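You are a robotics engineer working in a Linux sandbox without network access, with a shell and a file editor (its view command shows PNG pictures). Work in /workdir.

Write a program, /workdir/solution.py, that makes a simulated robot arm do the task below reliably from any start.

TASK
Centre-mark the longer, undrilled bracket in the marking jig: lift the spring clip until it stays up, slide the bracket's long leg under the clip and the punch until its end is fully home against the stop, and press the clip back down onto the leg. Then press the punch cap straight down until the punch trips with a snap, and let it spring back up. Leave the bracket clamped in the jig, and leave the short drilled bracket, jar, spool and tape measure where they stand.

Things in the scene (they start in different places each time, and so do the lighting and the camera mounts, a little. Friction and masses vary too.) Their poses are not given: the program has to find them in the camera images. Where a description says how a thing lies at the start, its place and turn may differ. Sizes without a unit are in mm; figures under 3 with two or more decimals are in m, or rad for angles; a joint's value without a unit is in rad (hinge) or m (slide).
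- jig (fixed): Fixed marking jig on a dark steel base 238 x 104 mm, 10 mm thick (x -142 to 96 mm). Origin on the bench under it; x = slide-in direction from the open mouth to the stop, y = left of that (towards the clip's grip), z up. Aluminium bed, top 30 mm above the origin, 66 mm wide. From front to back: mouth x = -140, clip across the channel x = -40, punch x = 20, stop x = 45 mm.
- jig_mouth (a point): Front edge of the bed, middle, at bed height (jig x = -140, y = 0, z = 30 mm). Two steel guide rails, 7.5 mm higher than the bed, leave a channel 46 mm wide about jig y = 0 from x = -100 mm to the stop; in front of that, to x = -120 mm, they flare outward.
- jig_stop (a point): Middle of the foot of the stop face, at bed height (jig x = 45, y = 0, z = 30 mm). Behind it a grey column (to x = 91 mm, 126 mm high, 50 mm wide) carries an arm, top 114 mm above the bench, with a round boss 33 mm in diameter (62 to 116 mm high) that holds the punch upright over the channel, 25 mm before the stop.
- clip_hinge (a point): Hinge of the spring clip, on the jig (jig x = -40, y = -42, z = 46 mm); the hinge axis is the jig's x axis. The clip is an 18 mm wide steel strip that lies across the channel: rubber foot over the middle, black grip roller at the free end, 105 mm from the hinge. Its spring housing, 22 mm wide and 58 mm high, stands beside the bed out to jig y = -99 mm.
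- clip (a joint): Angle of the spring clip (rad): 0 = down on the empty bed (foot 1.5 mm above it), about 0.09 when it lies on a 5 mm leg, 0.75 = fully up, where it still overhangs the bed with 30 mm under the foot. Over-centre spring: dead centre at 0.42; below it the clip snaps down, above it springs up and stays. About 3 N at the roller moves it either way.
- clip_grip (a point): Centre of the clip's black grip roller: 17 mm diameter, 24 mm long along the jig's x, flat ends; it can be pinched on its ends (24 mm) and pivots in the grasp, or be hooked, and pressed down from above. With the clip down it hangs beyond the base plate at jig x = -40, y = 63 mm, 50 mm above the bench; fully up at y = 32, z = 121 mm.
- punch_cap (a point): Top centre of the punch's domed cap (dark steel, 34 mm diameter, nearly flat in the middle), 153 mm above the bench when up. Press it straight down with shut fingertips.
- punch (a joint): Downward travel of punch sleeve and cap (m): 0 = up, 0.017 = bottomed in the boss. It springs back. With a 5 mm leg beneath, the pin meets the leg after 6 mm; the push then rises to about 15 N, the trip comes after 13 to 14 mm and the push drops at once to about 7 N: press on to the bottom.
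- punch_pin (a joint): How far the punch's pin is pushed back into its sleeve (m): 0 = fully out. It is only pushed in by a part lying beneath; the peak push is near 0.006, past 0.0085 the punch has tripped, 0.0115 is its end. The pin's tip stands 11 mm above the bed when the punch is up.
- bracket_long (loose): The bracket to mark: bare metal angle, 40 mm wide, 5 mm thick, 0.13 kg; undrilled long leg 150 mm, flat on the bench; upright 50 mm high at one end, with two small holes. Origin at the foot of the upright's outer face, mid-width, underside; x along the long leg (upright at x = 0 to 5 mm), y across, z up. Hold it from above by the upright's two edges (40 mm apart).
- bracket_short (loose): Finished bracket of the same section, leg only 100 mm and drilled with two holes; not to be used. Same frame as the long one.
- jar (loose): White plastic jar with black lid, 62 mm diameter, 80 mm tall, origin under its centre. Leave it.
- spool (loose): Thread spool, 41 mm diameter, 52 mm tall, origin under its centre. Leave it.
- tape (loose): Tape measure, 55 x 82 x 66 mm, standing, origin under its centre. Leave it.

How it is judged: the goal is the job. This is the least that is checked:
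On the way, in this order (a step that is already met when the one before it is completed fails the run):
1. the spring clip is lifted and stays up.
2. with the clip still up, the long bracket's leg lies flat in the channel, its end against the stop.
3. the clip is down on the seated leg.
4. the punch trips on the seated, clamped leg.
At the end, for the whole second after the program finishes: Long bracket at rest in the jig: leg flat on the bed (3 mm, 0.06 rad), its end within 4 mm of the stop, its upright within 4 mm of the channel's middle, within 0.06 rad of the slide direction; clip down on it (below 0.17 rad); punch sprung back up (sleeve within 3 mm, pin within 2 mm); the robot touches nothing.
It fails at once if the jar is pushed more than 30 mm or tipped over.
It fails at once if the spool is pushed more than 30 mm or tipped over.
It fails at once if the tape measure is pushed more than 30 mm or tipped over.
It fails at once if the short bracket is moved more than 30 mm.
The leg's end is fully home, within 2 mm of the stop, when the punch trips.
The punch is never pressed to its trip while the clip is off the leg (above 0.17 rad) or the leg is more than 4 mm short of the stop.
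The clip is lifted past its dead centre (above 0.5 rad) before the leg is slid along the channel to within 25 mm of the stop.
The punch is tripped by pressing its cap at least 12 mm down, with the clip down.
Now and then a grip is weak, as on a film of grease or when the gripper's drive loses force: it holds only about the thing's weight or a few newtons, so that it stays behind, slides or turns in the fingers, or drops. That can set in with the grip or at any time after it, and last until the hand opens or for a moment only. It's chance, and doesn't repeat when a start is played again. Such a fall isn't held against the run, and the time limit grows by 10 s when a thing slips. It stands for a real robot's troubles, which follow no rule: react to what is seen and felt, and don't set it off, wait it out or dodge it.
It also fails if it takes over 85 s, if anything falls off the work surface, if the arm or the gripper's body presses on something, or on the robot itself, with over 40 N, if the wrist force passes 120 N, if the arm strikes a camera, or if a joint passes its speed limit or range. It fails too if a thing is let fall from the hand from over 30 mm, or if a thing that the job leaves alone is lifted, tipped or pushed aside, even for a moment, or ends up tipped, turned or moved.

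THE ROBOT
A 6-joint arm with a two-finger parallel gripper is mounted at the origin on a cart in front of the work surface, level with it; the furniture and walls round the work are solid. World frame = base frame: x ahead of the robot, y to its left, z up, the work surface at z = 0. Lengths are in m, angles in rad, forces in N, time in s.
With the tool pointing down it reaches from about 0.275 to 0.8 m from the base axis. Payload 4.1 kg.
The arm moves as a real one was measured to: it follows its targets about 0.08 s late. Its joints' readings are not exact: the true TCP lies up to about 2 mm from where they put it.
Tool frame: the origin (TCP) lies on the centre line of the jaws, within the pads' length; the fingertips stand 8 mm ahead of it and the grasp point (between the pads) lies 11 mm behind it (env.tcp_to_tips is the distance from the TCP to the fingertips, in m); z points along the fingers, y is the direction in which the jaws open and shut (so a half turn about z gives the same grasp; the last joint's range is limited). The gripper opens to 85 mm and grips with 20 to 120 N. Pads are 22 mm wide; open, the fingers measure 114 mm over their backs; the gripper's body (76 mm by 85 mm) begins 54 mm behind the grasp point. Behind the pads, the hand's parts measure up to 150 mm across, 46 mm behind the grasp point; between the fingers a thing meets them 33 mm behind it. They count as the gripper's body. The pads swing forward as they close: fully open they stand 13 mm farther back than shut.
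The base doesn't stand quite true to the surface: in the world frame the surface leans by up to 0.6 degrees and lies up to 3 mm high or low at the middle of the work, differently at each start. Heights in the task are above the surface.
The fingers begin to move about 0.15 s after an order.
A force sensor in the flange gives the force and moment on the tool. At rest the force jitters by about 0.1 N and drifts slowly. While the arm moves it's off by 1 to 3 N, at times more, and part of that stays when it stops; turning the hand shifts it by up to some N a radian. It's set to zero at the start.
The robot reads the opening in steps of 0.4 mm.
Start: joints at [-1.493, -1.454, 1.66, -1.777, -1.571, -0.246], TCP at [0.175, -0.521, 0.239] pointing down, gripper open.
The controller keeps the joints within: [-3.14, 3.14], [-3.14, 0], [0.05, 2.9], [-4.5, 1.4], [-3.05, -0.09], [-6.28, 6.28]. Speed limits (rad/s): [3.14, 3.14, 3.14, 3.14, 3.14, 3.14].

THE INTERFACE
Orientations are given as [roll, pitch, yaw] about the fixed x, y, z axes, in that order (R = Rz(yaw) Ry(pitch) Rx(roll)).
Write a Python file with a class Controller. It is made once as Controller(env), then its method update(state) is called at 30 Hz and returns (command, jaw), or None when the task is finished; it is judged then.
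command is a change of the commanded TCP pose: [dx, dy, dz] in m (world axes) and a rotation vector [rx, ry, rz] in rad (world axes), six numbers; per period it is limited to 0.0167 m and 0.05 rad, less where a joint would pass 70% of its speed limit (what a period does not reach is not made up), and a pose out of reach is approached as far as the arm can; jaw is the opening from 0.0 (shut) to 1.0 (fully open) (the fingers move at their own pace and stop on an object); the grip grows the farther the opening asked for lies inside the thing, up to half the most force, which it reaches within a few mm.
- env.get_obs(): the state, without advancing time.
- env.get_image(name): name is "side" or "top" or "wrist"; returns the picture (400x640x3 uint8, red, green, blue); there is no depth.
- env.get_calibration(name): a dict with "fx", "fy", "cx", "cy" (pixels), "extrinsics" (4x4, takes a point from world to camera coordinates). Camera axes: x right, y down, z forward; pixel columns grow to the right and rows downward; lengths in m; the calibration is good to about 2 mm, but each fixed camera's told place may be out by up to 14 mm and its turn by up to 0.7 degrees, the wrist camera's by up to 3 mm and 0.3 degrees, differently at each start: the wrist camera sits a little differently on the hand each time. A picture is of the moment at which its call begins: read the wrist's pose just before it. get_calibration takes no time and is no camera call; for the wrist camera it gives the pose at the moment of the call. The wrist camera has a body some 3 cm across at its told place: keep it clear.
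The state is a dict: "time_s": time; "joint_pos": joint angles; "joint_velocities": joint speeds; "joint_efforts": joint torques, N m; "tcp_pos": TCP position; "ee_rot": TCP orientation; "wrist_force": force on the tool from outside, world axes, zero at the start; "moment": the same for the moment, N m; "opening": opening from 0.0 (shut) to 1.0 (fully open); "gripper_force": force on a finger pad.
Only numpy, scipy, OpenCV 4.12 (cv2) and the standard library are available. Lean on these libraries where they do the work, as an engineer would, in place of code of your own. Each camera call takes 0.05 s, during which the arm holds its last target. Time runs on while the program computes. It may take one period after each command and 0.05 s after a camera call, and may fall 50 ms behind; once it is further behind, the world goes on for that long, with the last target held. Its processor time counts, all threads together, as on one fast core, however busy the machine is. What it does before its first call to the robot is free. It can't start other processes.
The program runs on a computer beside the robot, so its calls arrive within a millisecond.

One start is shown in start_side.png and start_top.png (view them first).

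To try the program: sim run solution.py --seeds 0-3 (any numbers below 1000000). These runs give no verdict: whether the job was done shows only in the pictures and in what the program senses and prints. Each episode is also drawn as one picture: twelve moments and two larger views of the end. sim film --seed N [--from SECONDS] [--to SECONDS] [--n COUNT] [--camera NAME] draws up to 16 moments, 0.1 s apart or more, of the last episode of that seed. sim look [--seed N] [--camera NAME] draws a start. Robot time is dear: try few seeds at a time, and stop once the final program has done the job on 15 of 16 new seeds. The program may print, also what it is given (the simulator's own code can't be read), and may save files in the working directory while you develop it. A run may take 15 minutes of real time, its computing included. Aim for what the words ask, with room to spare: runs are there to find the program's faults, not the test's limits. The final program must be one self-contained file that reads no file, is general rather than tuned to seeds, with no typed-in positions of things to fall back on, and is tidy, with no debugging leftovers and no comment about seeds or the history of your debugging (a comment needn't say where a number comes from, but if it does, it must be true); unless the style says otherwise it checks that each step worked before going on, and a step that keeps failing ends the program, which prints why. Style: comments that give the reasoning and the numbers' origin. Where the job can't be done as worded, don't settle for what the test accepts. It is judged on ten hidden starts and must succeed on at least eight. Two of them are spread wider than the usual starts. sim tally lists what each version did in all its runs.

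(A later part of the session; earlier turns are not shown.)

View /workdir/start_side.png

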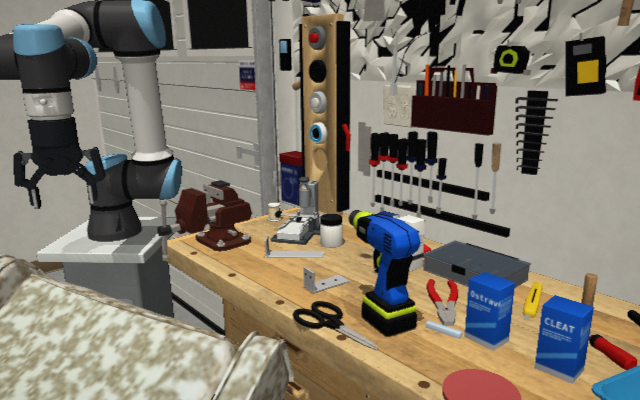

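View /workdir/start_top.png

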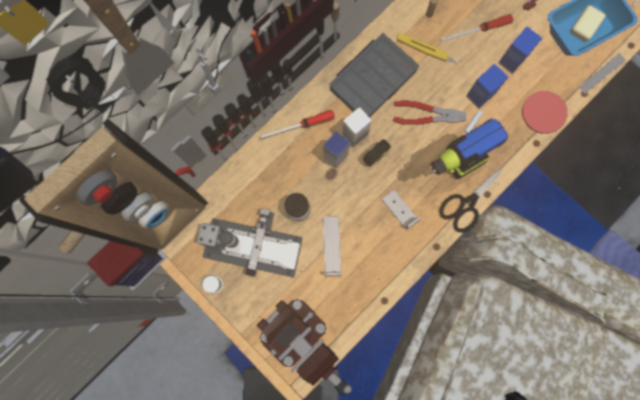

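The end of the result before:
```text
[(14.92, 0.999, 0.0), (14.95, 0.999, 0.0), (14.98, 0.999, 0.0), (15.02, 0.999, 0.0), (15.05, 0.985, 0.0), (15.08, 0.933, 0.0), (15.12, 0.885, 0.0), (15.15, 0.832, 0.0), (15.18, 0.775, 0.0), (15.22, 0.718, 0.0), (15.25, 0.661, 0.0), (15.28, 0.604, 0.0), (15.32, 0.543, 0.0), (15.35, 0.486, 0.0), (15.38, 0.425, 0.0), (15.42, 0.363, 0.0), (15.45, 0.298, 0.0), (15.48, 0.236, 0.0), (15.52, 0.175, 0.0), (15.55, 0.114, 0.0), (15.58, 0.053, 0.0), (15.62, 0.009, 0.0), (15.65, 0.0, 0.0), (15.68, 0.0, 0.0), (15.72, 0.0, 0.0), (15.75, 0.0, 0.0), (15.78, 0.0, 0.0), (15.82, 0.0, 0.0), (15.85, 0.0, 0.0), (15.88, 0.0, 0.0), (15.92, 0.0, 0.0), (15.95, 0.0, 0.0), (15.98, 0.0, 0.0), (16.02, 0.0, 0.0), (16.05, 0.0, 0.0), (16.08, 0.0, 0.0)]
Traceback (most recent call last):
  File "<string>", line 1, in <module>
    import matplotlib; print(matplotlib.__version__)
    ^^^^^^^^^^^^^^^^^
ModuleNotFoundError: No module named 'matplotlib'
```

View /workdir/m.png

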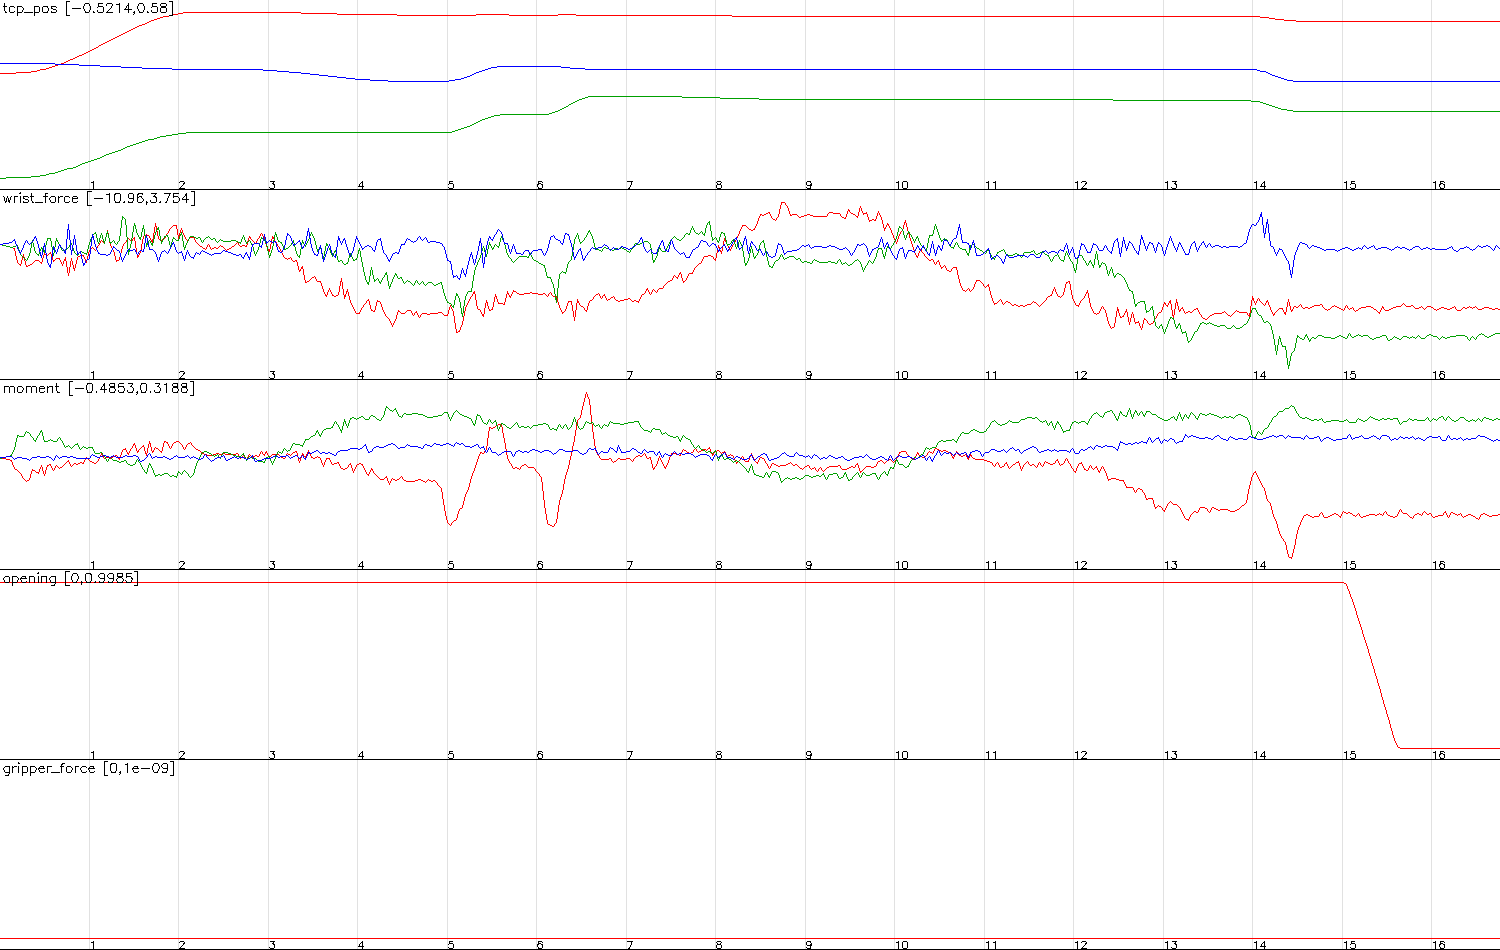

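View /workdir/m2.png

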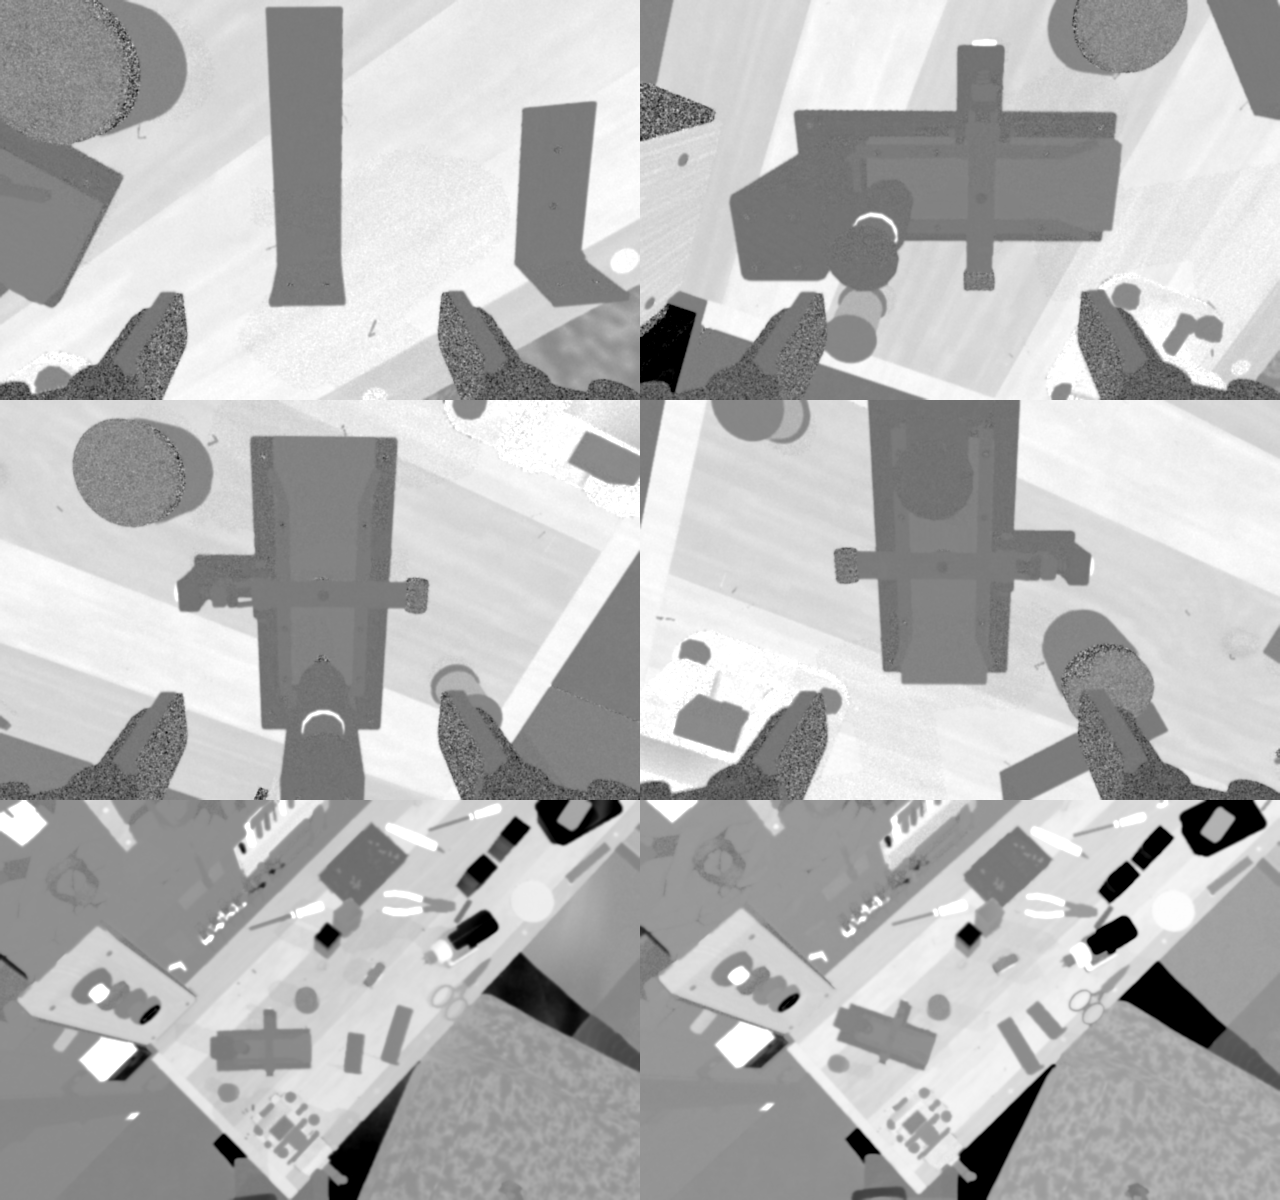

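```bash
cd /workdir; cat > vis.py <<'E'
import cv2
import numpy as np
from scipy.optimize import least_squares
from scipy.spatial.transform import Rotation

cv2.setNumThreads(1)
MM = 0.001


# ---------------------------------------------------------------- poses

def pose(x=0.0, y=0.0, z=0.0, yaw=0.0, pitch=0.0, roll=0.0):
    """4x4 pose from a place in mm and angles in rad."""
    T = np.eye(4)
    T[:3, :3] = Rotation.from_euler("xyz", [roll, pitch, yaw]).as_matrix()
    T[:3, 3] = np.array([x, y, z]) * MM
    return T


def nudge(v):
    """4x4 pose from a shift (m) and a rotation vector."""
    T = np.eye(4)
    T[:3, :3] = cv2.Rodrigues(np.asarray(v[3:6], float))[0]
    T[:3, 3] = v[:3]
    return T


inv = np.linalg.inv


def apply(T, points):
    return points @ T[:3, :3].T + T[:3, 3]


def heading(T):
    return np.arctan2(T[1, 0], T[0, 0])


def box(x0, x1, y0, y1, z0, z1):
    """The eight corners (m) of a box given in mm."""
    return np.array([[x, y, z] for x in (x0, x1) for y in (y0, y1) for z in (z0, z1)]) * MM


# ---------------------------------------------------------------- models

class Model:
    """A thing as boxes. `exact` ones give edges to measure; `rough` ones only fill out the
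    silhouette. `holes` are black spots on it."""

    def __init__(self, exact, rough=(), holes=()):
        self.exact, self.boxes = list(exact), list(exact) + list(rough)
        self.holes = np.array(holes, float).reshape(-1, 3) * MM


def clip_frame(angle):
    """The clip in the jig's frame; its y axis runs from the hinge along the strip."""
    return pose(-40, -42, 46, roll=angle)


def jig_model(clip_angle):
    clip = [box(-9, 9, 0, 98, -3, 5), box(-12, 12, 96.5, 113.5, -4.5, 12.5)]
    return Model(exact=[box(-142, 96, -52, 52, 0, 10), box(-140, 45, -33, 33, 10, 30)],
                 rough=[box(45, 91, -25, 25, 10, 126), box(3, 45, -17, 17, 62, 153),
                        box(-120, 45, -33, 33, 30, 37.5), box(-53, -24, -99, -33, 0, 10),
                        box(-51, -29, -102, -33, 10, 58)]
                 + [apply(clip_frame(clip_angle), b) for b in clip])


def bracket_model(length):
    return Model(exact=[box(0, length, -20, 20, 0, 5), box(0, 5, -20, 20, 0, 50)],
                 holes=[(5, -10, 32), (5, 10, 32)])


LONG, SHORT = bracket_model(150), bracket_model(100)


# ---------------------------------------------------------------- vision

class View:
    """One picture and where it was taken from.

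    Everything to be found is grey and the bench is yellow wood. The ratio (R - B) / (R + B) is
    about 0 on the one and 0.2 to 0.35 on the other, in light and in shadow alike."""

    def __init__(self, image, calibration):
        self.f = np.array([calibration["fx"], calibration["fy"]])
        self.c = np.array([calibration["cx"], calibration["cy"]])
        self.told = inv(np.array(calibration["extrinsics"]))
        self.camera = self.told
        self.hidden = []                     # outlines (px) in which nothing can be measured
        red, green, blue = cv2.split(cv2.GaussianBlur(image.astype(np.float32), (0, 0), 0.8))
        self.light = green
        self.yellow = red - blue
        ratio = self.yellow / (red + blue + 10)
        wood = ratio[::4, ::4][(ratio[::4, ::4] > 0.15) & (ratio[::4, ::4] < 0.45)]
        level = np.median(wood) if wood.size > 200 else 0.27
        self.wood = np.clip((ratio / level - 0.2) / 0.5, 0, 1).astype(np.float32)

    def project(self, points, camera=None):
        camera = self.camera if camera is None else camera
        p = (points - camera[:3, 3]) @ camera[:3, :3]
        return p[..., :2] / np.maximum(p[..., 2:], 0.01) * self.f + self.c

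    def on_level(self, pixel, z):
        """The world point at height z that is seen at a pixel."""
        ray = self.camera[:3, :3] @ np.append((pixel - self.c) / self.f, 1)
        return self.camera[:3, 3] + ray * (z - self.camera[2, 3]) / ray[2]

    def outlines(self, boxes, T):
        return [cv2.convexHull(self.project(apply(T, b)).astype(np.float32))[:, 0] for b in boxes]

    def spots(self, radius):
        """How much darker (log ratio) each place is than the darkest part of a ring about it."""
        log = np.log(cv2.GaussianBlur(self.light, (0, 0), 0.5 * radius) + 5)
        size = 2 * int(2 * radius) + 1
        return cv2.morphologyEx(log, cv2.MORPH_BLACKHAT, np.ones((size, size), np.uint8))


def sample(image, pixels):
    p = pixels.astype(np.float32).reshape(len(pixels), -1, 2)
    return cv2.remap(image, p, None, cv2.INTER_LINEAR,
                     borderMode=cv2.BORDER_REPLICATE).reshape(pixels.shape[:-1])


def fill(outlines, shape=(400, 640), origin=0.0, scale=1.0):
    mask = np.zeros(shape, np.uint8)
    for o in outlines:
        cv2.fillConvexPoly(mask, np.round((o - origin) * scale * 16).astype(np.int32), 1, shift=4)
    return mask


def silhouette(view, model, T):
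    """Points every 4 px along the measurable part of the silhouette: in the model's frame, in
    the picture, and their outward normals."""
    points, normals = [], []
    for corners in model.exact:
        px = view.project(apply(T, corners))
        hull = cv2.convexHull(px.astype(np.float32), returnPoints=False)[:, 0]
        for a, b in zip(hull, np.roll(hull, -1)):
            d = px[b] - px[a]
            length = np.hypot(*d)
            if length > 10:
                t = np.linspace(4 / length, 1 - 4 / length, min(int(length / 4), 150))[:, None]
                points.append(corners[a] + t * (corners[b] - corners[a]))
                normals.append(np.tile([d[1] / length, -d[0] / length], (len(t), 1)))
    points, normals = np.vstack(points), np.vstack(normals)
    px = view.project(apply(T, points))
    covered = fill(view.outlines(model.boxes, T) + view.hidden)
    keep = np.all((px > 4) & (px < [635, 395]), axis=1)
    for out in (2.5, 5):
        keep &= sample(covered, px + out * normals) == 0
    return points[keep], px[keep], normals[keep]


def find_edges(view, px, normals, reach):
    """Distance along each normal to the nearest step from grey to wood, and whether there is one."""
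    s = np.arange(-reach - 3, reach + 3.1, 0.5)
    line = px[:, None] + normals[:, None] * s[:, None]
    wood, yellow = sample(view.wood, line), sample(view.yellow, line)
    s = s[6:-6]
    is_step = (wood[:, 12:] > 0.7) & (wood[:, :-12] < 0.3)
    nearest = np.argmin(np.where(is_step, np.abs(s), np.inf), axis=1)
    # Blur pulls the ratio's step towards the darker side; R - B mixes linearly and is not pulled.
    slope = np.maximum(yellow[:, 7:-5] - yellow[:, 5:-7], 0)
    weight = (slope * is_step * (np.abs(s - s[nearest, None]) < 6)) ** 3
    total = weight.sum(axis=1)
    return (weight @ s) / np.maximum(total, 1e-9), total > 0


def match(view, model, guesses, within, band):
    """Slide the silhouette of each guessed pose over the picture, up to `within` px, at half
    resolution. Return (score, pose) for the best place of each, best first. The score is 1
    where all inside the silhouette is grey and a band of `band` px round it is wood."""
    pad = 160
    wood = np.where(fill(view.hidden), 0.5, view.wood).astype(np.float32)
    wood = cv2.resize(wood, None, fx=0.5, fy=0.5, interpolation=cv2.INTER_AREA)
    wood = cv2.copyMakeBorder(wood, pad, pad, pad, pad, cv2.BORDER_CONSTANT, value=0.5)
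    disc = cv2.getStructuringElement(cv2.MORPH_ELLIPSE, (band | 1, band | 1))
    found = []
    for T in guesses:
        outlines = view.outlines(model.boxes, T)
        corners = np.vstack(outlines)
        low = np.maximum((corners.min(axis=0) - band) // 2, -pad).astype(int)
        high = np.minimum((corners.max(axis=0) + band) // 2 + 1, [320 + pad, 200 + pad]).astype(int)
        if np.any(high - low < 4):
            continue
        inside = fill(outlines, tuple(high - low)[::-1], 2 * low + 0.5, 0.5)
        ring = cv2.dilate(inside, disc) - inside
        kernel = (ring / max(ring.sum(), 1) - inside / max(inside.sum(), 1)).astype(np.float32)
        start = np.maximum(low + pad - within // 2, 0)
        end = high + pad + within // 2
        score = cv2.matchTemplate(wood[start[1]:end[1], start[0]:end[0]], kernel, cv2.TM_CCORR)
        _, best, _, place = cv2.minMaxLoc(score)
        middle = apply(T, model.exact[0].mean(axis=0))
        pixel = view.project(middle) + 2 * (place + start - pad - low)
        moved = T.copy()
        moved[:3, 3] += view.on_level(pixel, middle[2]) - middle
        found.append((best, moved))
    return sorted(found, key=lambda f: -f[0])


def fit(views, model, guess, slack, mount=None, reaches=(14, 7, 3, 3)):
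    """Fit a model's silhouette to wrist pictures by robust least squares.

    `slack` is the standard deviation of the guess (3 shifts, 3 turns, in the model's frame).
    If `mount` (the present correction to the wrist camera's told pose) is given, it is fitted
    too. Return the pose, the share of the silhouette that agrees to 1.5 px, and the mount."""
    x = np.concatenate([np.zeros(6), [] if mount is None else mount])
    spread = np.concatenate([slack, MOUNT_SLACK])[:len(x)]

    def residuals(x, pairs):
        T = guess @ nudge(x)
        r = [x / spread * 2]
        for view, points, targets, normals in pairs:
            camera = view.camera if mount is None else view.told @ nudge(x[6:])
            r.append(np.sum((view.project(apply(T, points), camera) - targets) * normals, axis=1))
        return np.concatenate(r)

    for reach in reaches:
        pairs, count = [], 0
        for view in views:
            points, px, normals = silhouette(view, model, guess @ nudge(x))
            count += len(px)
            if len(px):
                offset, ok = find_edges(view, px, normals, reach)
                targets = px + offset[:, None] * normals
                pairs.append((view, points[ok], targets[ok], normals[ok]))
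        x = least_squares(residuals, x, args=(pairs,), loss=robust(len(x), reach / 4),
                          x_scale=spread, max_nfev=6).x
        if mount is not None:
            for view in views:
                view.camera = view.told @ nudge(x[6:])
    agree = np.sum(np.abs(residuals(x, pairs)[len(x):]) < 1.5) / max(count, 30)
    return guess @ nudge(x), agree, x[6:]


def robust(plain, scale):
    """Cauchy loss for scipy that leaves the first `plain` residuals (the priors) quadratic."""
    def loss(z):
        u = 1 + z / scale ** 2
        rho = np.array([scale ** 2 * np.log(u), 1 / u, np.zeros_like(z)])
        rho[0, :plain], rho[1, :plain] = z[:plain], 1
        return rho
    return loss


MOUNT_SLACK = np.array([2 * MM] * 3 + [0.004] * 3)
E
cat > t1.py <<'E'
from vis import *
import pickle,time
np.set_printoptions(precision=2,suppress=True)
d,_=pickle.load(open('d/p1.pkl','rb'))
cal=d[0][2]
def desc(T): return np.r_[T[:3,3]*1000,np.degrees(Rotation.from_matrix(T[:3,:3]).as_euler('xyz'))]
J=jig_model(0); out=[]
for s in range(48):
    im=cv2.imread(f'tops/{s}.png'); v=View(im[...,::-1],cal); t=time.time()
    r=[]
    for m in (J,LONG,SHORT):
        g=[pose(550,-100,0,a)@nudge([*-m.exact[0].mean(0)*[1,1,0],0,0,0]) for a in np.radians(np.arange(0,360,6))]
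        f=match(v,m,g,260,7)
        sc,T=f[0]
        far=[a for a,b in f if abs(np.angle(np.exp(1j*(heading(b)-heading(T)))))>.5]
        r.append(f'{sc:.2f}/{far[0]:.2f} {desc(T)[[0,1,5]]}')
        for o in v.outlines(m.boxes,T): cv2.polylines(im,[o.round().astype(int)],True,(0,0,255) if m is not SHORT else (0,255,0))
    print(s,*r,round(time.time()-t,2)); out.append(im[120:330,150:470])
cv2.imwrite('m.png',np.vstack([np.hstack(out[i:i+6]) for i in range(0,48,6)]))
E
python3 t1.py
```

View /workdir/m.png

```text
0 0.87/0.71 [569.85  46.87  66.  ] 0.83/0.79 [ 526.9  -221.93   12.  ] 0.82/0.78 [ 552.17 -373.55   18.  ] 0.17
1 0.83/0.72 [533.47 107.79 108.  ] 0.80/0.77 [ 530.57 -269.93    6.  ] 0.81/0.80 [ 436.36 -236.93   48.  ] 0.17
2 0.84/0.72 [607.82 -32.65  72.  ] 0.76/0.74 [ 617.88 -302.18    6.  ] 0.79/0.79 [ 488.83 -315.21   36.  ] 0.17
3 0.83/0.73 [570.72  89.34  90.  ] 0.81/0.79 [ 541.92 -266.96  -12.  ] 0.77/0.75 [ 586.51 -384.75   12.  ] 0.18
4 0.87/0.72 [562.5   27.54  72.  ] 0.83/0.82 [ 611.36 -261.49   36.  ] 0.83/0.80 [ 448.73 -244.75  -24.  ] 0.17
5 0.81/0.73 [548.24 114.02  96.  ] 0.80/0.77 [ 541.87 -313.34   12.  ] 0.80/0.79 [1131.9  -662.35  144.  ] 0.17
6 0.83/0.73 [577.99  33.8   84.  ] 0.82/0.81 [ 475.99 -266.35   24.  ] 0.79/0.77 [ 595.   -359.29   24.  ] 0.19
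7 0.88/0.75 [565.38   3.58  90.  ] 0.81/0.79 [ 511.36 -276.44  -12.  ] 0.80/0.76 [ 520.11 -206.16    6.  ] 0.17
8 0.83/0.73 [580.77 -11.9  102.  ] 0.82/0.79 [ 603.21 -329.5    24.  ] 0.83/0.79 [ 454.31 -280.29    0.  ] 0.17
9 0.83/0.72 [576.01  73.87 102.  ] 0.84/0.82 [ 554.32 -368.08   42.  ] 0.84/0.82 [ 490.97 -277.71   48.  ] 0.16
10 0.81/0.72 [608.14  58.39  72.  ] 0.81/0.77 [ 434.85 -172.53   30.  ] 0.79/0.77 [ 581.79 -329.84   48.  ] 0.17
11 0.88/0.72 [544.47 -28.78  66.  ] 0.82/0.79 [ 554.03 -346.51   18.  ] 0.84/0.82 [ 424.49 -284.68    0.  ] 0.18
12 0.84/0.72 [603.07  63.37  72.  ] 0.80/0.79 [ 527.03 -155.32  -12.  ] 0.81/0.78 [ 582.06 -348.33   30.  ] 0.16
13 0.88/0.74 [610.52 -47.18  78.  ] 0.83/0.82 [ 613.54 -334.83   24.  ] 0.85/0.83 [ 506.92 -281.66   18.  ] 0.17
14 0.82/0.73 [528.49 117.74 108.  ] 0.82/0.79 [ 634.52 -279.03   24.  ] 0.84/0.80 [ 439.42 -269.99    0.  ] 0.17
15 0.82/0.71 [671.42 -48.52  66.  ] 0.86/0.85 [ 419.18 -200.08   42.  ] 0.83/0.81 [ 559.24 -397.61   36.  ] 0.17
16 0.83/0.73 [587.96 -11.53  84.  ] 0.80/0.77 [ 523.61 -295.2    18.  ] 0.82/0.79 [ 457.   -220.63   18.  ] 0.16
17 0.80/0.69 [608.52  59.46  84.  ] 0.71/0.68 [ 593.2  -314.47   12.  ] 0.74/0.71 [1171.44 -685.9   144.  ] 0.16
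18 0.84/0.75 [577.8  -21.68  84.  ] 0.77/0.76 [ 580.88 -400.4     0.  ] 0.77/0.74 [ 520.01 -236.42    6.  ] 0.18
19 0.80/0.70 [618.34  63.6   72.  ] 0.81/0.78 [ 509.98 -228.39   30.  ] 0.80/0.77 [ 541.19 -382.67   30.  ] 0.16
20 0.86/0.73 [545.4   48.66  90.  ] 0.80/0.78 [ 508.25 -288.93  -18.  ] 0.83/0.79 [ 489.86 -200.38   -6.  ] 0.17
21 0.83/0.73 [569.66  -8.52  66.  ] 0.80/0.77 [ 479.71 -308.71   -6.  ] 0.81/0.77 [ 444.78 -229.85   -6.  ] 0.17
22 0.85/0.73 [537.92  33.4   96.  ] 0.83/0.81 [ 591.59 -363.95   54.  ] 0.84/0.80 [ 440.69 -225.4    12.  ] 0.18
23 0.82/0.71 [590.2   87.53  66.  ] 0.78/0.74 [ 494.56 -303.8    30.  ] 0.77/0.75 [ 583.05 -366.8    42.  ] 0.17
24 0.84/0.72 [550.49  68.86  90.  ] 0.80/0.78 [ 557.05 -328.16  -12.  ] 0.85/0.83 [ 516.4  -235.89   30.  ] 0.15
25 0.81/0.72 [628.8   24.24  84.  ] 0.76/0.74 [ 540.77 -270.12    6.  ] 0.77/0.75 [ 492.12 -195.92   18.  ] 0.16
26 0.85/0.75 [634.27  34.5   96.  ] 0.84/0.83 [ 419.04 -243.97   36.  ] 0.85/0.82 [ 556.16 -379.82   48.  ] 0.17
27 0.83/0.74 [620.77 -31.96  78.  ] 0.84/0.81 [ 454.94 -202.67   -6.  ] 0.78/0.76 [ 617.53 -344.93   12.  ] 0.16
28 0.86/0.76 [593.94  63.45 108.  ] 0.87/0.85 [ 504.8  -263.65   30.  ] 0.87/0.86 [ 419.63 -179.2    36.  ] 0.17
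29 0.86/0.71 [550.01  -2.11  78.  ] 0.83/0.79 [ 585.36 -322.17   36.  ] 0.83/0.79 [ 469.42 -240.48    0.  ] 0.18
30 0.84/0.75 [565.31 -16.57  90.  ] 0.84/0.82 [ 550.15 -370.71   30.  ] 0.84/0.80 [ 506.26 -255.89   30.  ] 0.17
31 0.84/0.74 [583.26  94.44  84.  ] 0.86/0.84 [ 546.17 -221.39   54.  ] 0.84/0.81 [ 579.56 -379.17   24.  ] 0.16
32 0.85/0.75 [567.82  13.53  84.  ] 0.81/0.78 [ 523.7  -269.92   18.  ] 0.81/0.78 [ 607.71 -348.97   30.  ] 0.16
33 0.88/0.73 [559.95 -37.26  78.  ] 0.85/0.81 [ 500.93 -347.42   24.  ] 0.83/0.79 [ 429.8  -265.04    6.  ] 0.17
34 0.81/0.71 [568.22  58.95  96.  ] 0.82/0.81 [ 488.91 -245.79   42.  ] 0.80/0.77 [ 603.56 -362.25   42.  ] 0.17
35 0.83/0.74 [528.36  77.55 108.  ] 0.77/0.74 [ 515.01 -339.87   -6.  ] 0.74/0.74 [1131.83 -678.3   144.  ] 0.16
36 0.85/0.73 [537.62   3.21  84.  ] 0.80/0.78 [ 518.36 -345.63   18.  ] 0.82/0.77 [ 459.7  -245.55    6.  ] 0.16
37 0.86/0.74 [558.06  38.66  96.  ] 0.79/0.77 [ 499.43 -337.21    0.  ] 0.81/0.80 [ 484.07 -239.83   36.  ] 0.17
38 0.83/0.72 [523.06  83.4   96.  ] 0.82/0.80 [ 561.18 -292.4    54.  ] 0.77/0.74 [ 565.18 -383.7    -6.  ] 0.16
39 0.83/0.74 [590.28 -27.05  78.  ] 0.81/0.78 [ 607.09 -398.51   -6.  ] 0.85/0.84 [ 473.64 -290.91   24.  ] 0.17
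40 0.85/0.71 [630.53  -8.09  66.  ] 0.84/0.81 [ 496.05 -311.4   -12.  ] 0.77/0.75 [ 691.83 -321.06   18.  ] 0.17
41 0.81/0.73 [636.98  24.02 102.  ] 0.80/0.78 [ 470.96 -275.57  -12.  ] 0.78/0.74 [ 616.83 -227.54    0.  ] 0.19
42 0.86/0.73 [547.97  33.51  96.  ] 0.85/0.83 [ 484.37 -338.83   30.  ] 0.85/0.83 [ 452.44 -248.46   42.  ] 0.19
43 0.84/0.75 [525.55  42.94 102.  ] 0.78/0.76 [ 499.93 -319.83    6.  ] 0.78/0.76 [ 534.79 -229.     60.  ] 0.17
44 0.84/0.74 [543.49  97.92 108.  ] 0.79/0.76 [ 505.15 -274.52    6.  ] 0.80/0.76 [ 502.17 -196.01   18.  ] 0.18
45 0.84/0.74 [550.85  98.64 102.  ] 0.80/0.78 [ 515.74 -236.29   54.  ] 0.77/0.73 [ 544.93 -347.68   -6.  ] 0.18
46 0.86/0.76 [562.98   3.46  96.  ] 0.82/0.79 [ 596.64 -285.34   30.  ] 0.77/0.76 [ 605.97 -374.97    0.  ] 0.18
47 0.86/0.76 [583.01 -51.91  96.  ] 0.82/0.79 [ 613.45 -401.14  -12.  ] 0.85/0.85 [ 522.84 -242.83 -132.  ] 0.18
```

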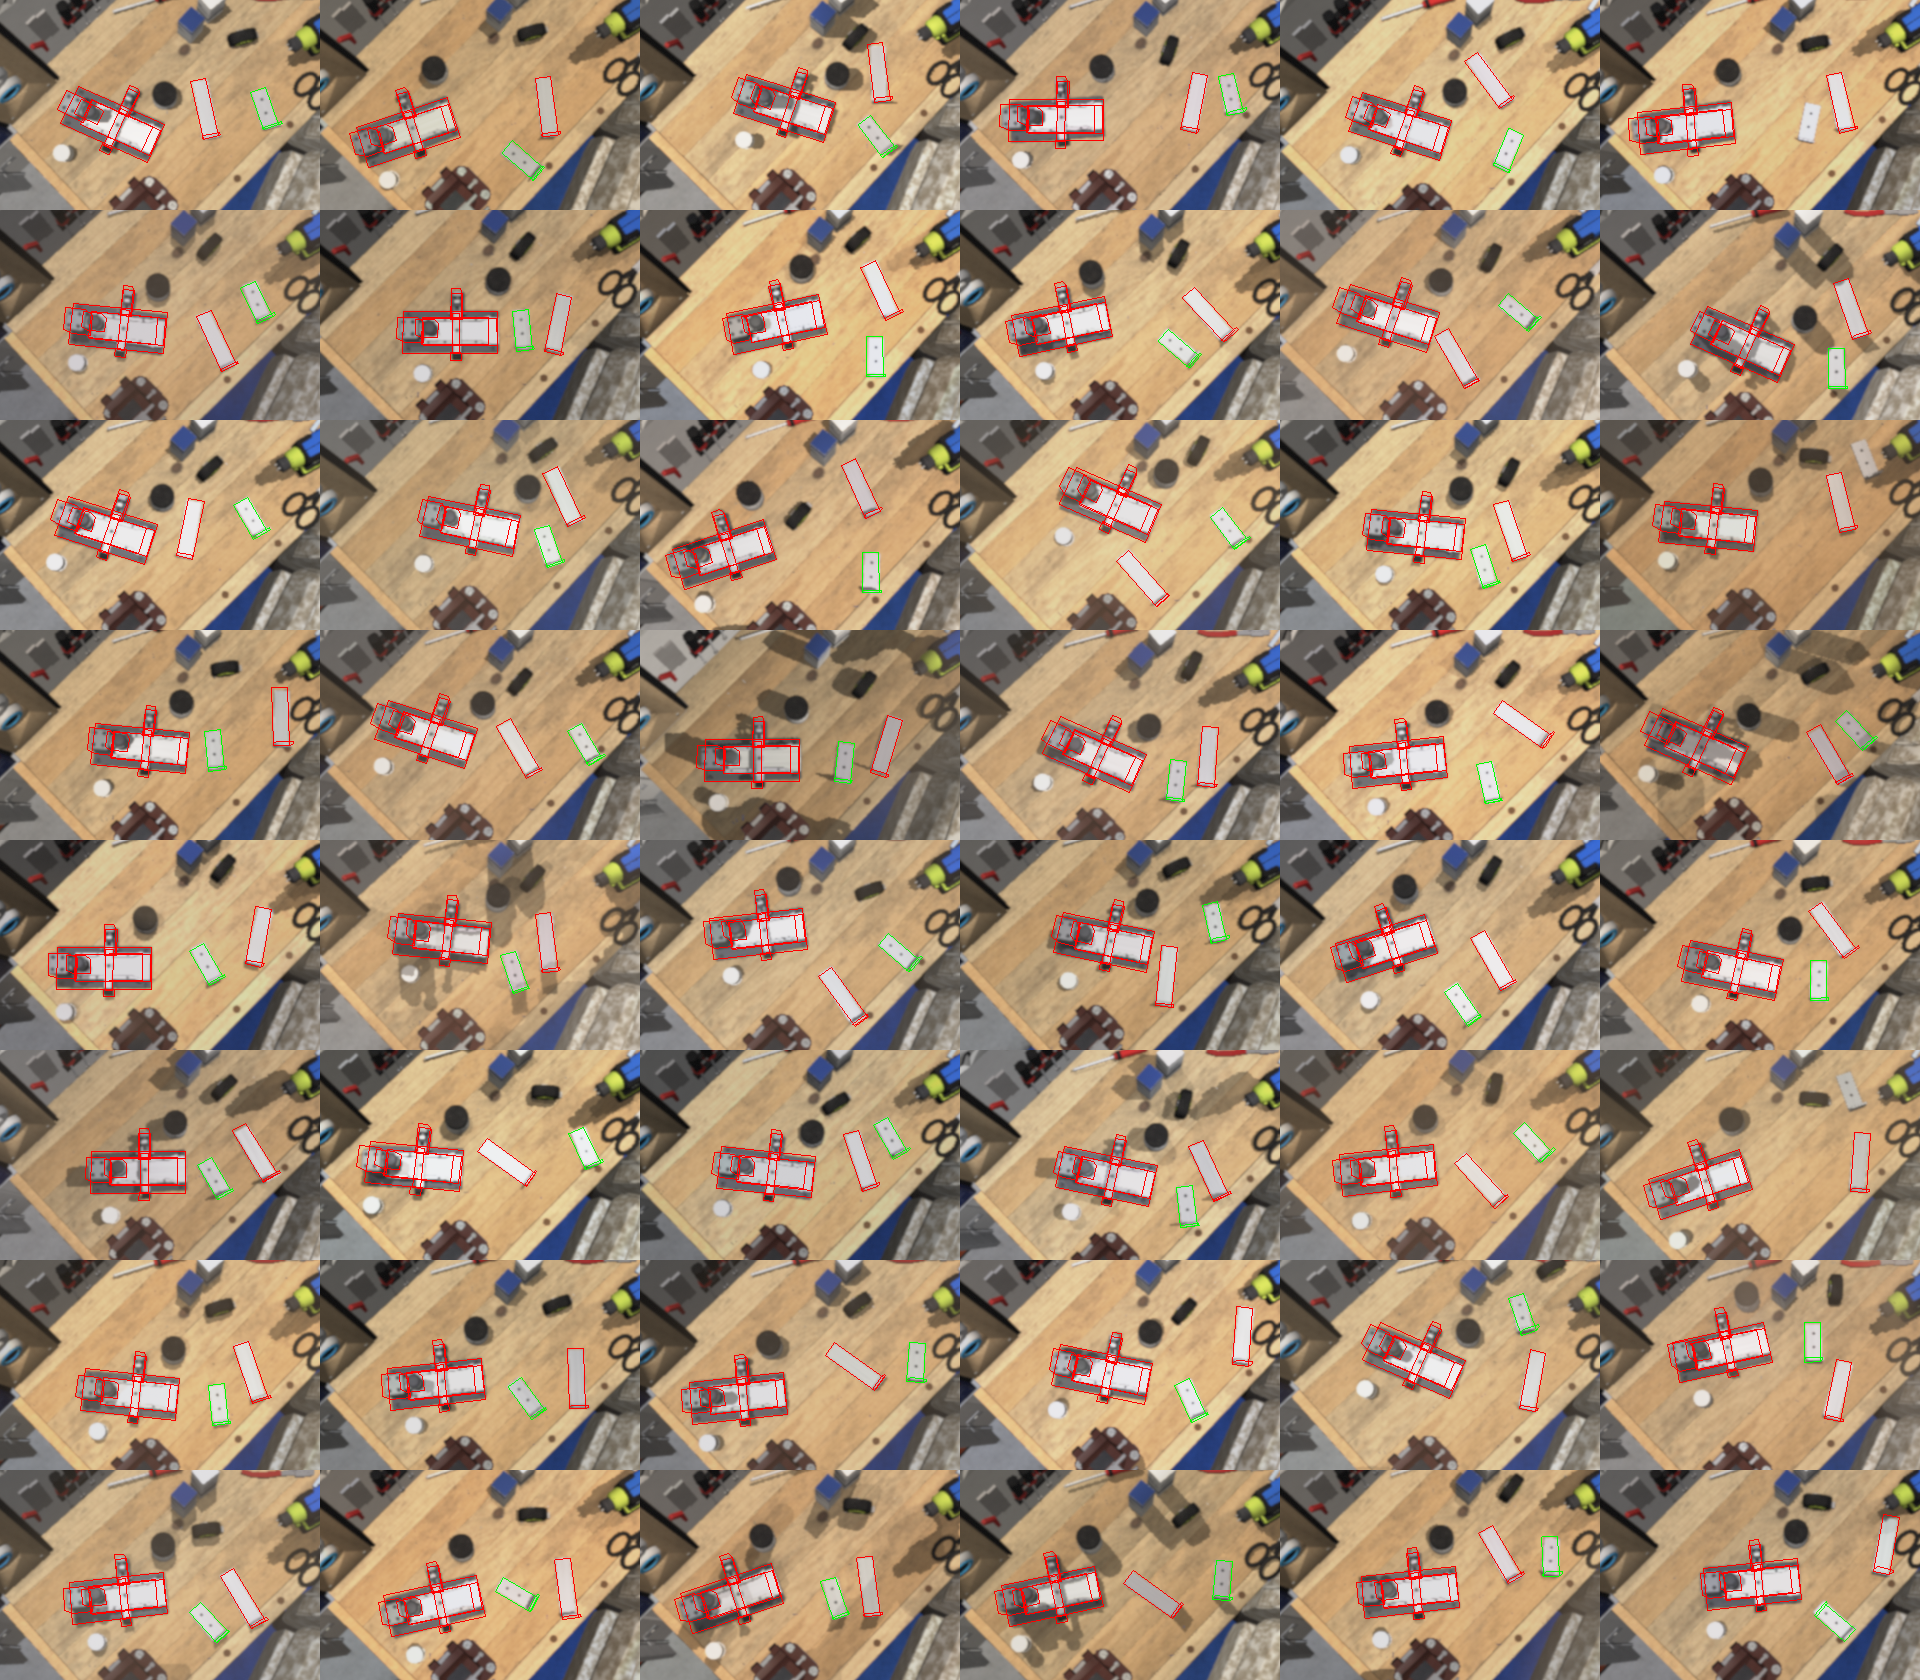

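```bash
cd /workdir; cat > t2.py <<'E'
from vis import *
import pickle,time
np.set_printoptions(precision=2,suppress=True,linewidth=150)
d,_=pickle.load(open('d/p1.pkl','rb'))
def desc(T): return np.r_[T[:3,3]*1000,np.degrees(Rotation.from_matrix(T[:3,:3]).as_euler('xyz'))]
V=[View(x[1],x[2]) for x in d]
J=jig_model(0)
t=time.time()
f=match(V[6],J,[pose(585,60,0,np.radians(a)) for a in range(56,80,3)],80,11); print(f[0][0],desc(f[0][1]),time.time()-t)
T0=f[0][1]
S=np.array([.02,.02,.003,.01,.01,.1])
for ks in ([6],[5],[7],[4],[8]):
    T,a,_=fit([V[k] for k in ks],J,T0,S); print(ks,desc(T),a)
for ks in ([6,5],[6,4],[6,5,4],[5,7],[4,5,6,7,8]):
    t=time.time();T,a,m=fit([V[k] for k in ks],J,T0,S,np.zeros(6)); print(ks,desc(T),round(a,2),m*1000,time.time()-t)
for k in (2,3): V[k].camera=V[k].told@nudge(m)
for ks in ([2],[3],[2,3]):
    B,a,_=fit([V[k] for k in ks],LONG,pose(527,-222,0,.2),S); print(ks,desc(B),a)
out=[]
for k,M,P in ((3,LONG,B),(5,J,T),(6,J,T),(8,J,T)):
    im=cv2.resize(d[k][1][...,::-1],None,fx=1.5,fy=1.5,interpolation=cv2.INTER_CUBIC); v=V[k]
    for o in v.outlines(M.boxes,P): cv2.polylines(im,[((o*1.5+.25)*16).round().astype(int)],True,(0,0,255),1,cv2.LINE_AA,4)
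    _,px,n=silhouette(v,M,P); o,ok=find_edges(v,px,n,3); print(k,len(px),ok.sum(),o[ok].mean(),o[ok].std())
    for p in px[ok]: cv2.circle(im,(p*1.5).round().astype(int),1,(0,255,0))
    if len(M.holes):
        for p in v.project(apply(P,M.holes)): cv2.circle(im,(p*1.5).round().astype(int),1,(0,255,255))
    out.append(im)
cv2.imwrite('m.png',np.vstack([np.hstack(out[:2]),np.hstack(out[2:])]))
cv2.imwrite('m2.png',np.hstack([cv2.resize(d[0][1][100:250,400:550,::-1],None,fx=5,fy=5,interpolation=2),cv2.resize(d[1][1][190:340,310:460,::-1],None,fx=5,fy=5,interpolation=2)]))
def tri(a,b):
    P=[np.array([[v.f[0],0,v.c[0]],[0,v.f[1],v.c[1]],[0,0,1]])@inv(v.camera)[:3] for v in V[:2]]
    X=cv2.triangulatePoints(P[0],P[1],np.array(a,float),np.array(b,float)); return (X[:3]/X[3]).ravel()*1000
print('chuck',tri((439,167),(353,208)),'post foot',[V[0].on_level(np.array(p),0)*1000 for p in((207,199),(163,246))],'rolls',tri((155,212),(316,127)),tri((104,190),(315,35)))
print('top bias',desc(T))
E
python3 t2.py
```

View /workdir/m.png

View /workdir/m2.png

```text
0.7743213176727295 [558.88  42.98   0.     0.     0.    68.  ] 0.01999950408935547
[6] [563.05  46.     2.42  -0.01  -0.5   67.48] 0.8848167539267016
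[5] [559.01  43.33   0.43  -0.14  -0.25  67.52] 0.9395973154362416
[7] [561.85  40.18   1.8    0.01  -0.08  67.49] 0.9798657718120806
[4] [558.9   44.65   0.08  -0.24  -0.38  67.52] 0.8581081081081081
[8] [562.25  40.63   1.92   0.08  -0.06  67.54] 0.875
[6, 5] [562.36  43.25   1.57  -0.43  -0.74  67.49] 0.99 [-0.52 -2.01  0.06  2.61  0.38  0.27] 0.041993141174316406
[6, 4] [562.17  43.61   1.61  -0.64  -0.84  67.44] 0.95 [-0.25 -2.01  0.08  1.84  0.54  0.78] 0.041697025299072266
[6, 5, 4] [562.3   43.42   1.75  -0.86  -0.81  67.45] 0.97 [-0.55 -2.24  0.06  1.54  0.89  0.7 ] 0.0561676025390625
[5, 7] [562.43  42.99   1.15  -0.35  -0.41  67.51] 0.96 [-0.71 -2.39 -0.27  1.98  0.6   0.27] 0.04415082931518555
[4, 5, 6, 7, 8] [562.52  43.29   1.82  -0.86  -0.65  67.52] 0.95 [-1.39 -2.23  0.1   2.15  2.47  0.37] 0.09317588806152344
[2] [ 517.82 -223.61    2.15    0.01   -0.28   10.47] 1.0
[3] [ 518.25 -223.27    3.11    0.13   -0.2    10.51] 1.0
[2, 3] [ 517.98 -223.38    2.17    0.07   -0.38   10.5 ] 1.0
3 185 185 0.23331512008192487 0.31474712493880674
5 148 148 -0.14338286167638142 0.4434841039675376
6 194 193 0.13304303934134415 0.5973481397696528
8 151 145 -0.033690112920350415 0.5838203956019933
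chuck [ 710.82 -389.35  180.77] post foot [array([676.22, 168.65,   0.  ]), array([556.27, 276.51,   0.  ])] rolls [600.38 217.58 272.43] [600.24 216.   549.65]
top bias [562.52  43.29   1.82  -0.86  -0.65  67.52]
```

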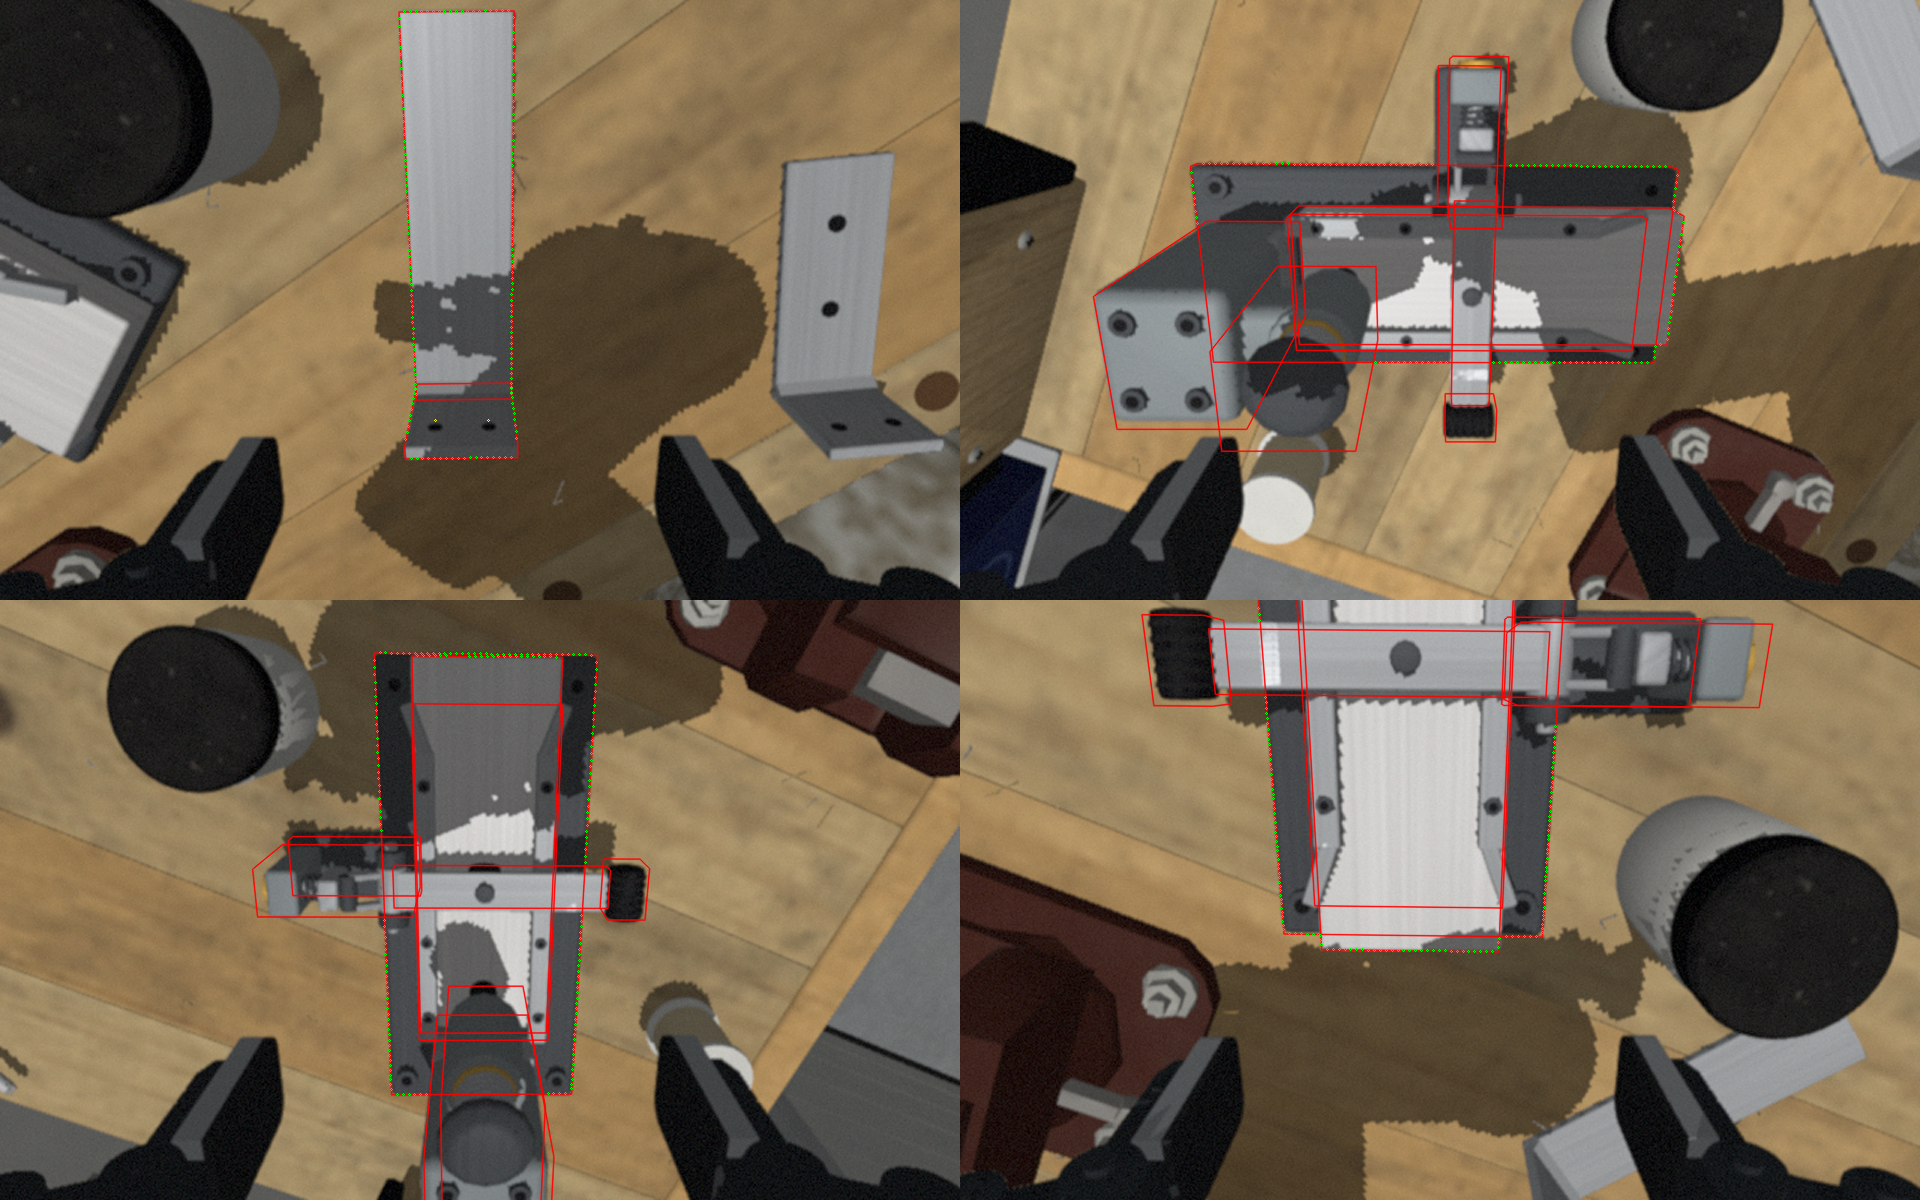

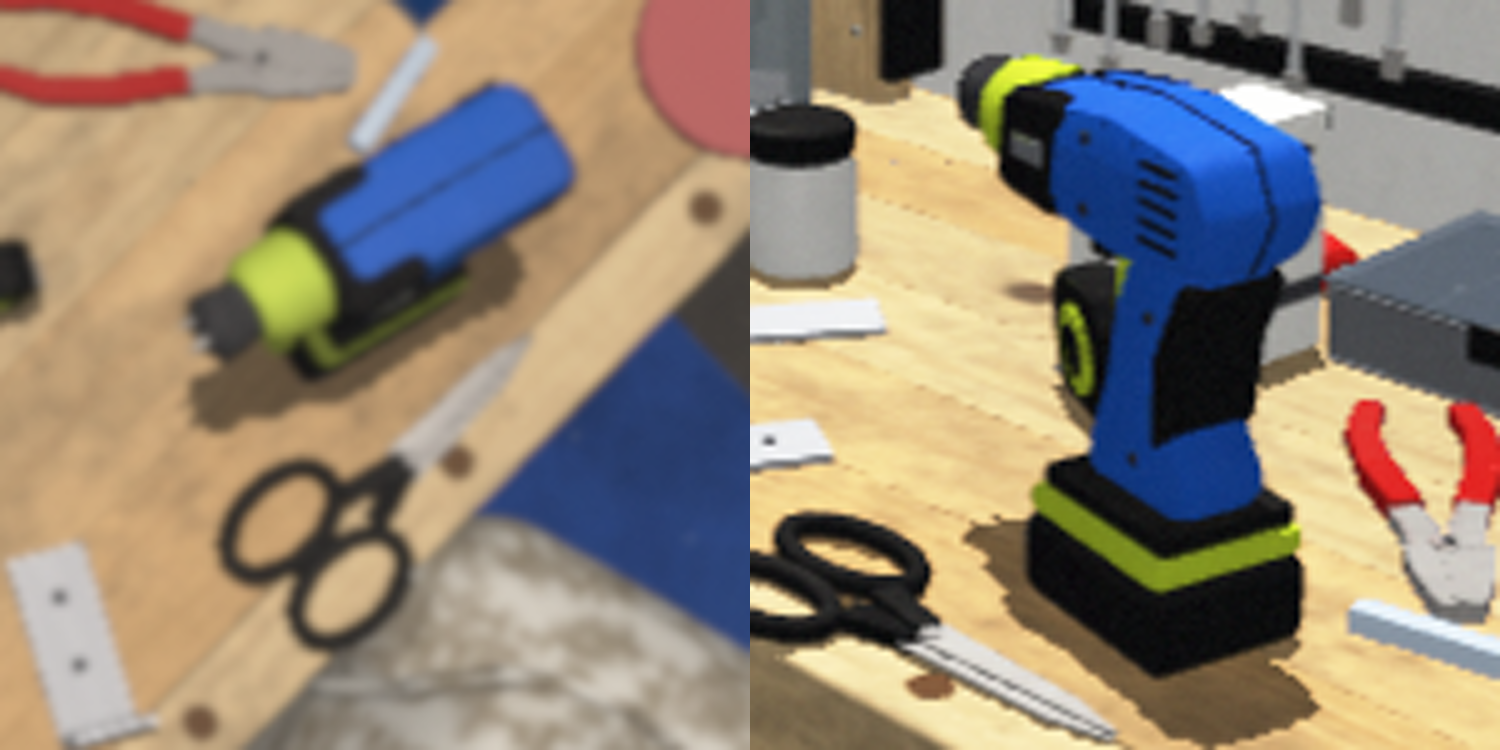

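```bash
cd /workdir; cat >> t2.py <<'E'
def dot(v,p,r=3):
    p=np.round(p).astype(int); g=cv2.GaussianBlur(v.light,(0,0),1.)
    w=g[p[1]-r:p[1]+r+1,p[0]-r:p[0]+r+1]; q=np.array(np.unravel_index(w.argmin(),w.shape))[::-1]+p-r
    w=v.light[q[1]-3:q[1]+4,q[0]-3:q[0]+4]; k=np.maximum(np.median(w)-w,0); yy,xx=np.mgrid[-3:4,-3:4]
    return q+[(k*xx).sum()/k.sum(),(k*yy).sum()/k.sum()]
def bp(v,p,P,ax,val):
    C=inv(P)@v.camera; r=C[:3,:3]@np.append((p-v.c)/v.f,1); return (C[:3,3]+r*(val-C[ax,3])/r[ax])*1000
for p in [(894,337),(653,336),(523,335),(882,501),(654,500)]: print('v5',bp(V[5],dot(V[5],np.array(p)/2.2),T,2,.0375))
for p in [(621,274),(801,275),(625,503),(793,504),(627,613),(789,613)]: print('v6',bp(V[6],dot(V[6],np.array(p)/2.2),T,2,.0375))
for p in [(243,137),(353,137)]: print('v8',bp(V[8],dot(V[8],np.array(p)),T,2,.0375))
for z in (.126,.130):
  for p in [(234,476),(333,476),(253,589),(347,589)]: print('v5 col',bp(V[5],dot(V[5],np.array(p)/2.2),T,2,z))
  for p in [(656,868),(762,868)]: print('v6 col',bp(V[6],dot(V[6],np.array(p)/2.2,1)if 0 else np.array(p)/2.2-.3,T,2,z))
for p in [(290,284),(326,284)]: print('br',bp(V[3],dot(V[3],np.array(p)),B,0,.005))
print('vice top',tri((290,332),(220,184)))
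E
python3 t2.py | tail -28
```

```text
v5 [-85.06 -27.6   37.5 ]
v5 [ -8.82 -27.79  37.5 ]
v5 [ 32.62 -27.6   37.5 ]
v5 [-85.16  28.55  37.5 ]
v5 [-8.86 28.22 37.5 ]
v6 [-84.12 -28.42  37.5 ]
v6 [-83.96  27.44  37.5 ]
v6 [ -8.37 -28.4   37.5 ]
v6 [-7.99 27.39 37.5 ]
v6 [ 33.09 -28.36  37.5 ]
v6 [32.41 27.43 37.5 ]
v8 [-84.62  27.93  37.5 ]
v8 [-84.49 -28.58  37.5 ]
v5 col [ 84.   -14.47 126.  ]
v5 col [ 61.64 -14.61 126.  ]
v5 col [ 84.19  14.27 126.  ]
v5 col [ 61.49  14.18 126.  ]
v6 col [ 61.19 -16.04 126.  ]
v6 col [ 61.44  12.3  126.  ]
v5 col [ 81.98 -16.05 130.  ]
v5 col [ 60.05 -16.19 130.  ]
v5 col [ 82.16  12.14 130.  ]
v5 col [ 59.9   12.04 130.  ]
v6 col [ 57.61 -15.89 130.  ]
v6 col [ 57.85  11.9  130.  ]
br [ 5.    9.99 36.65]
br [ 5.   -9.99 36.71]
vice top [348.74 -55.92 155.15]
```

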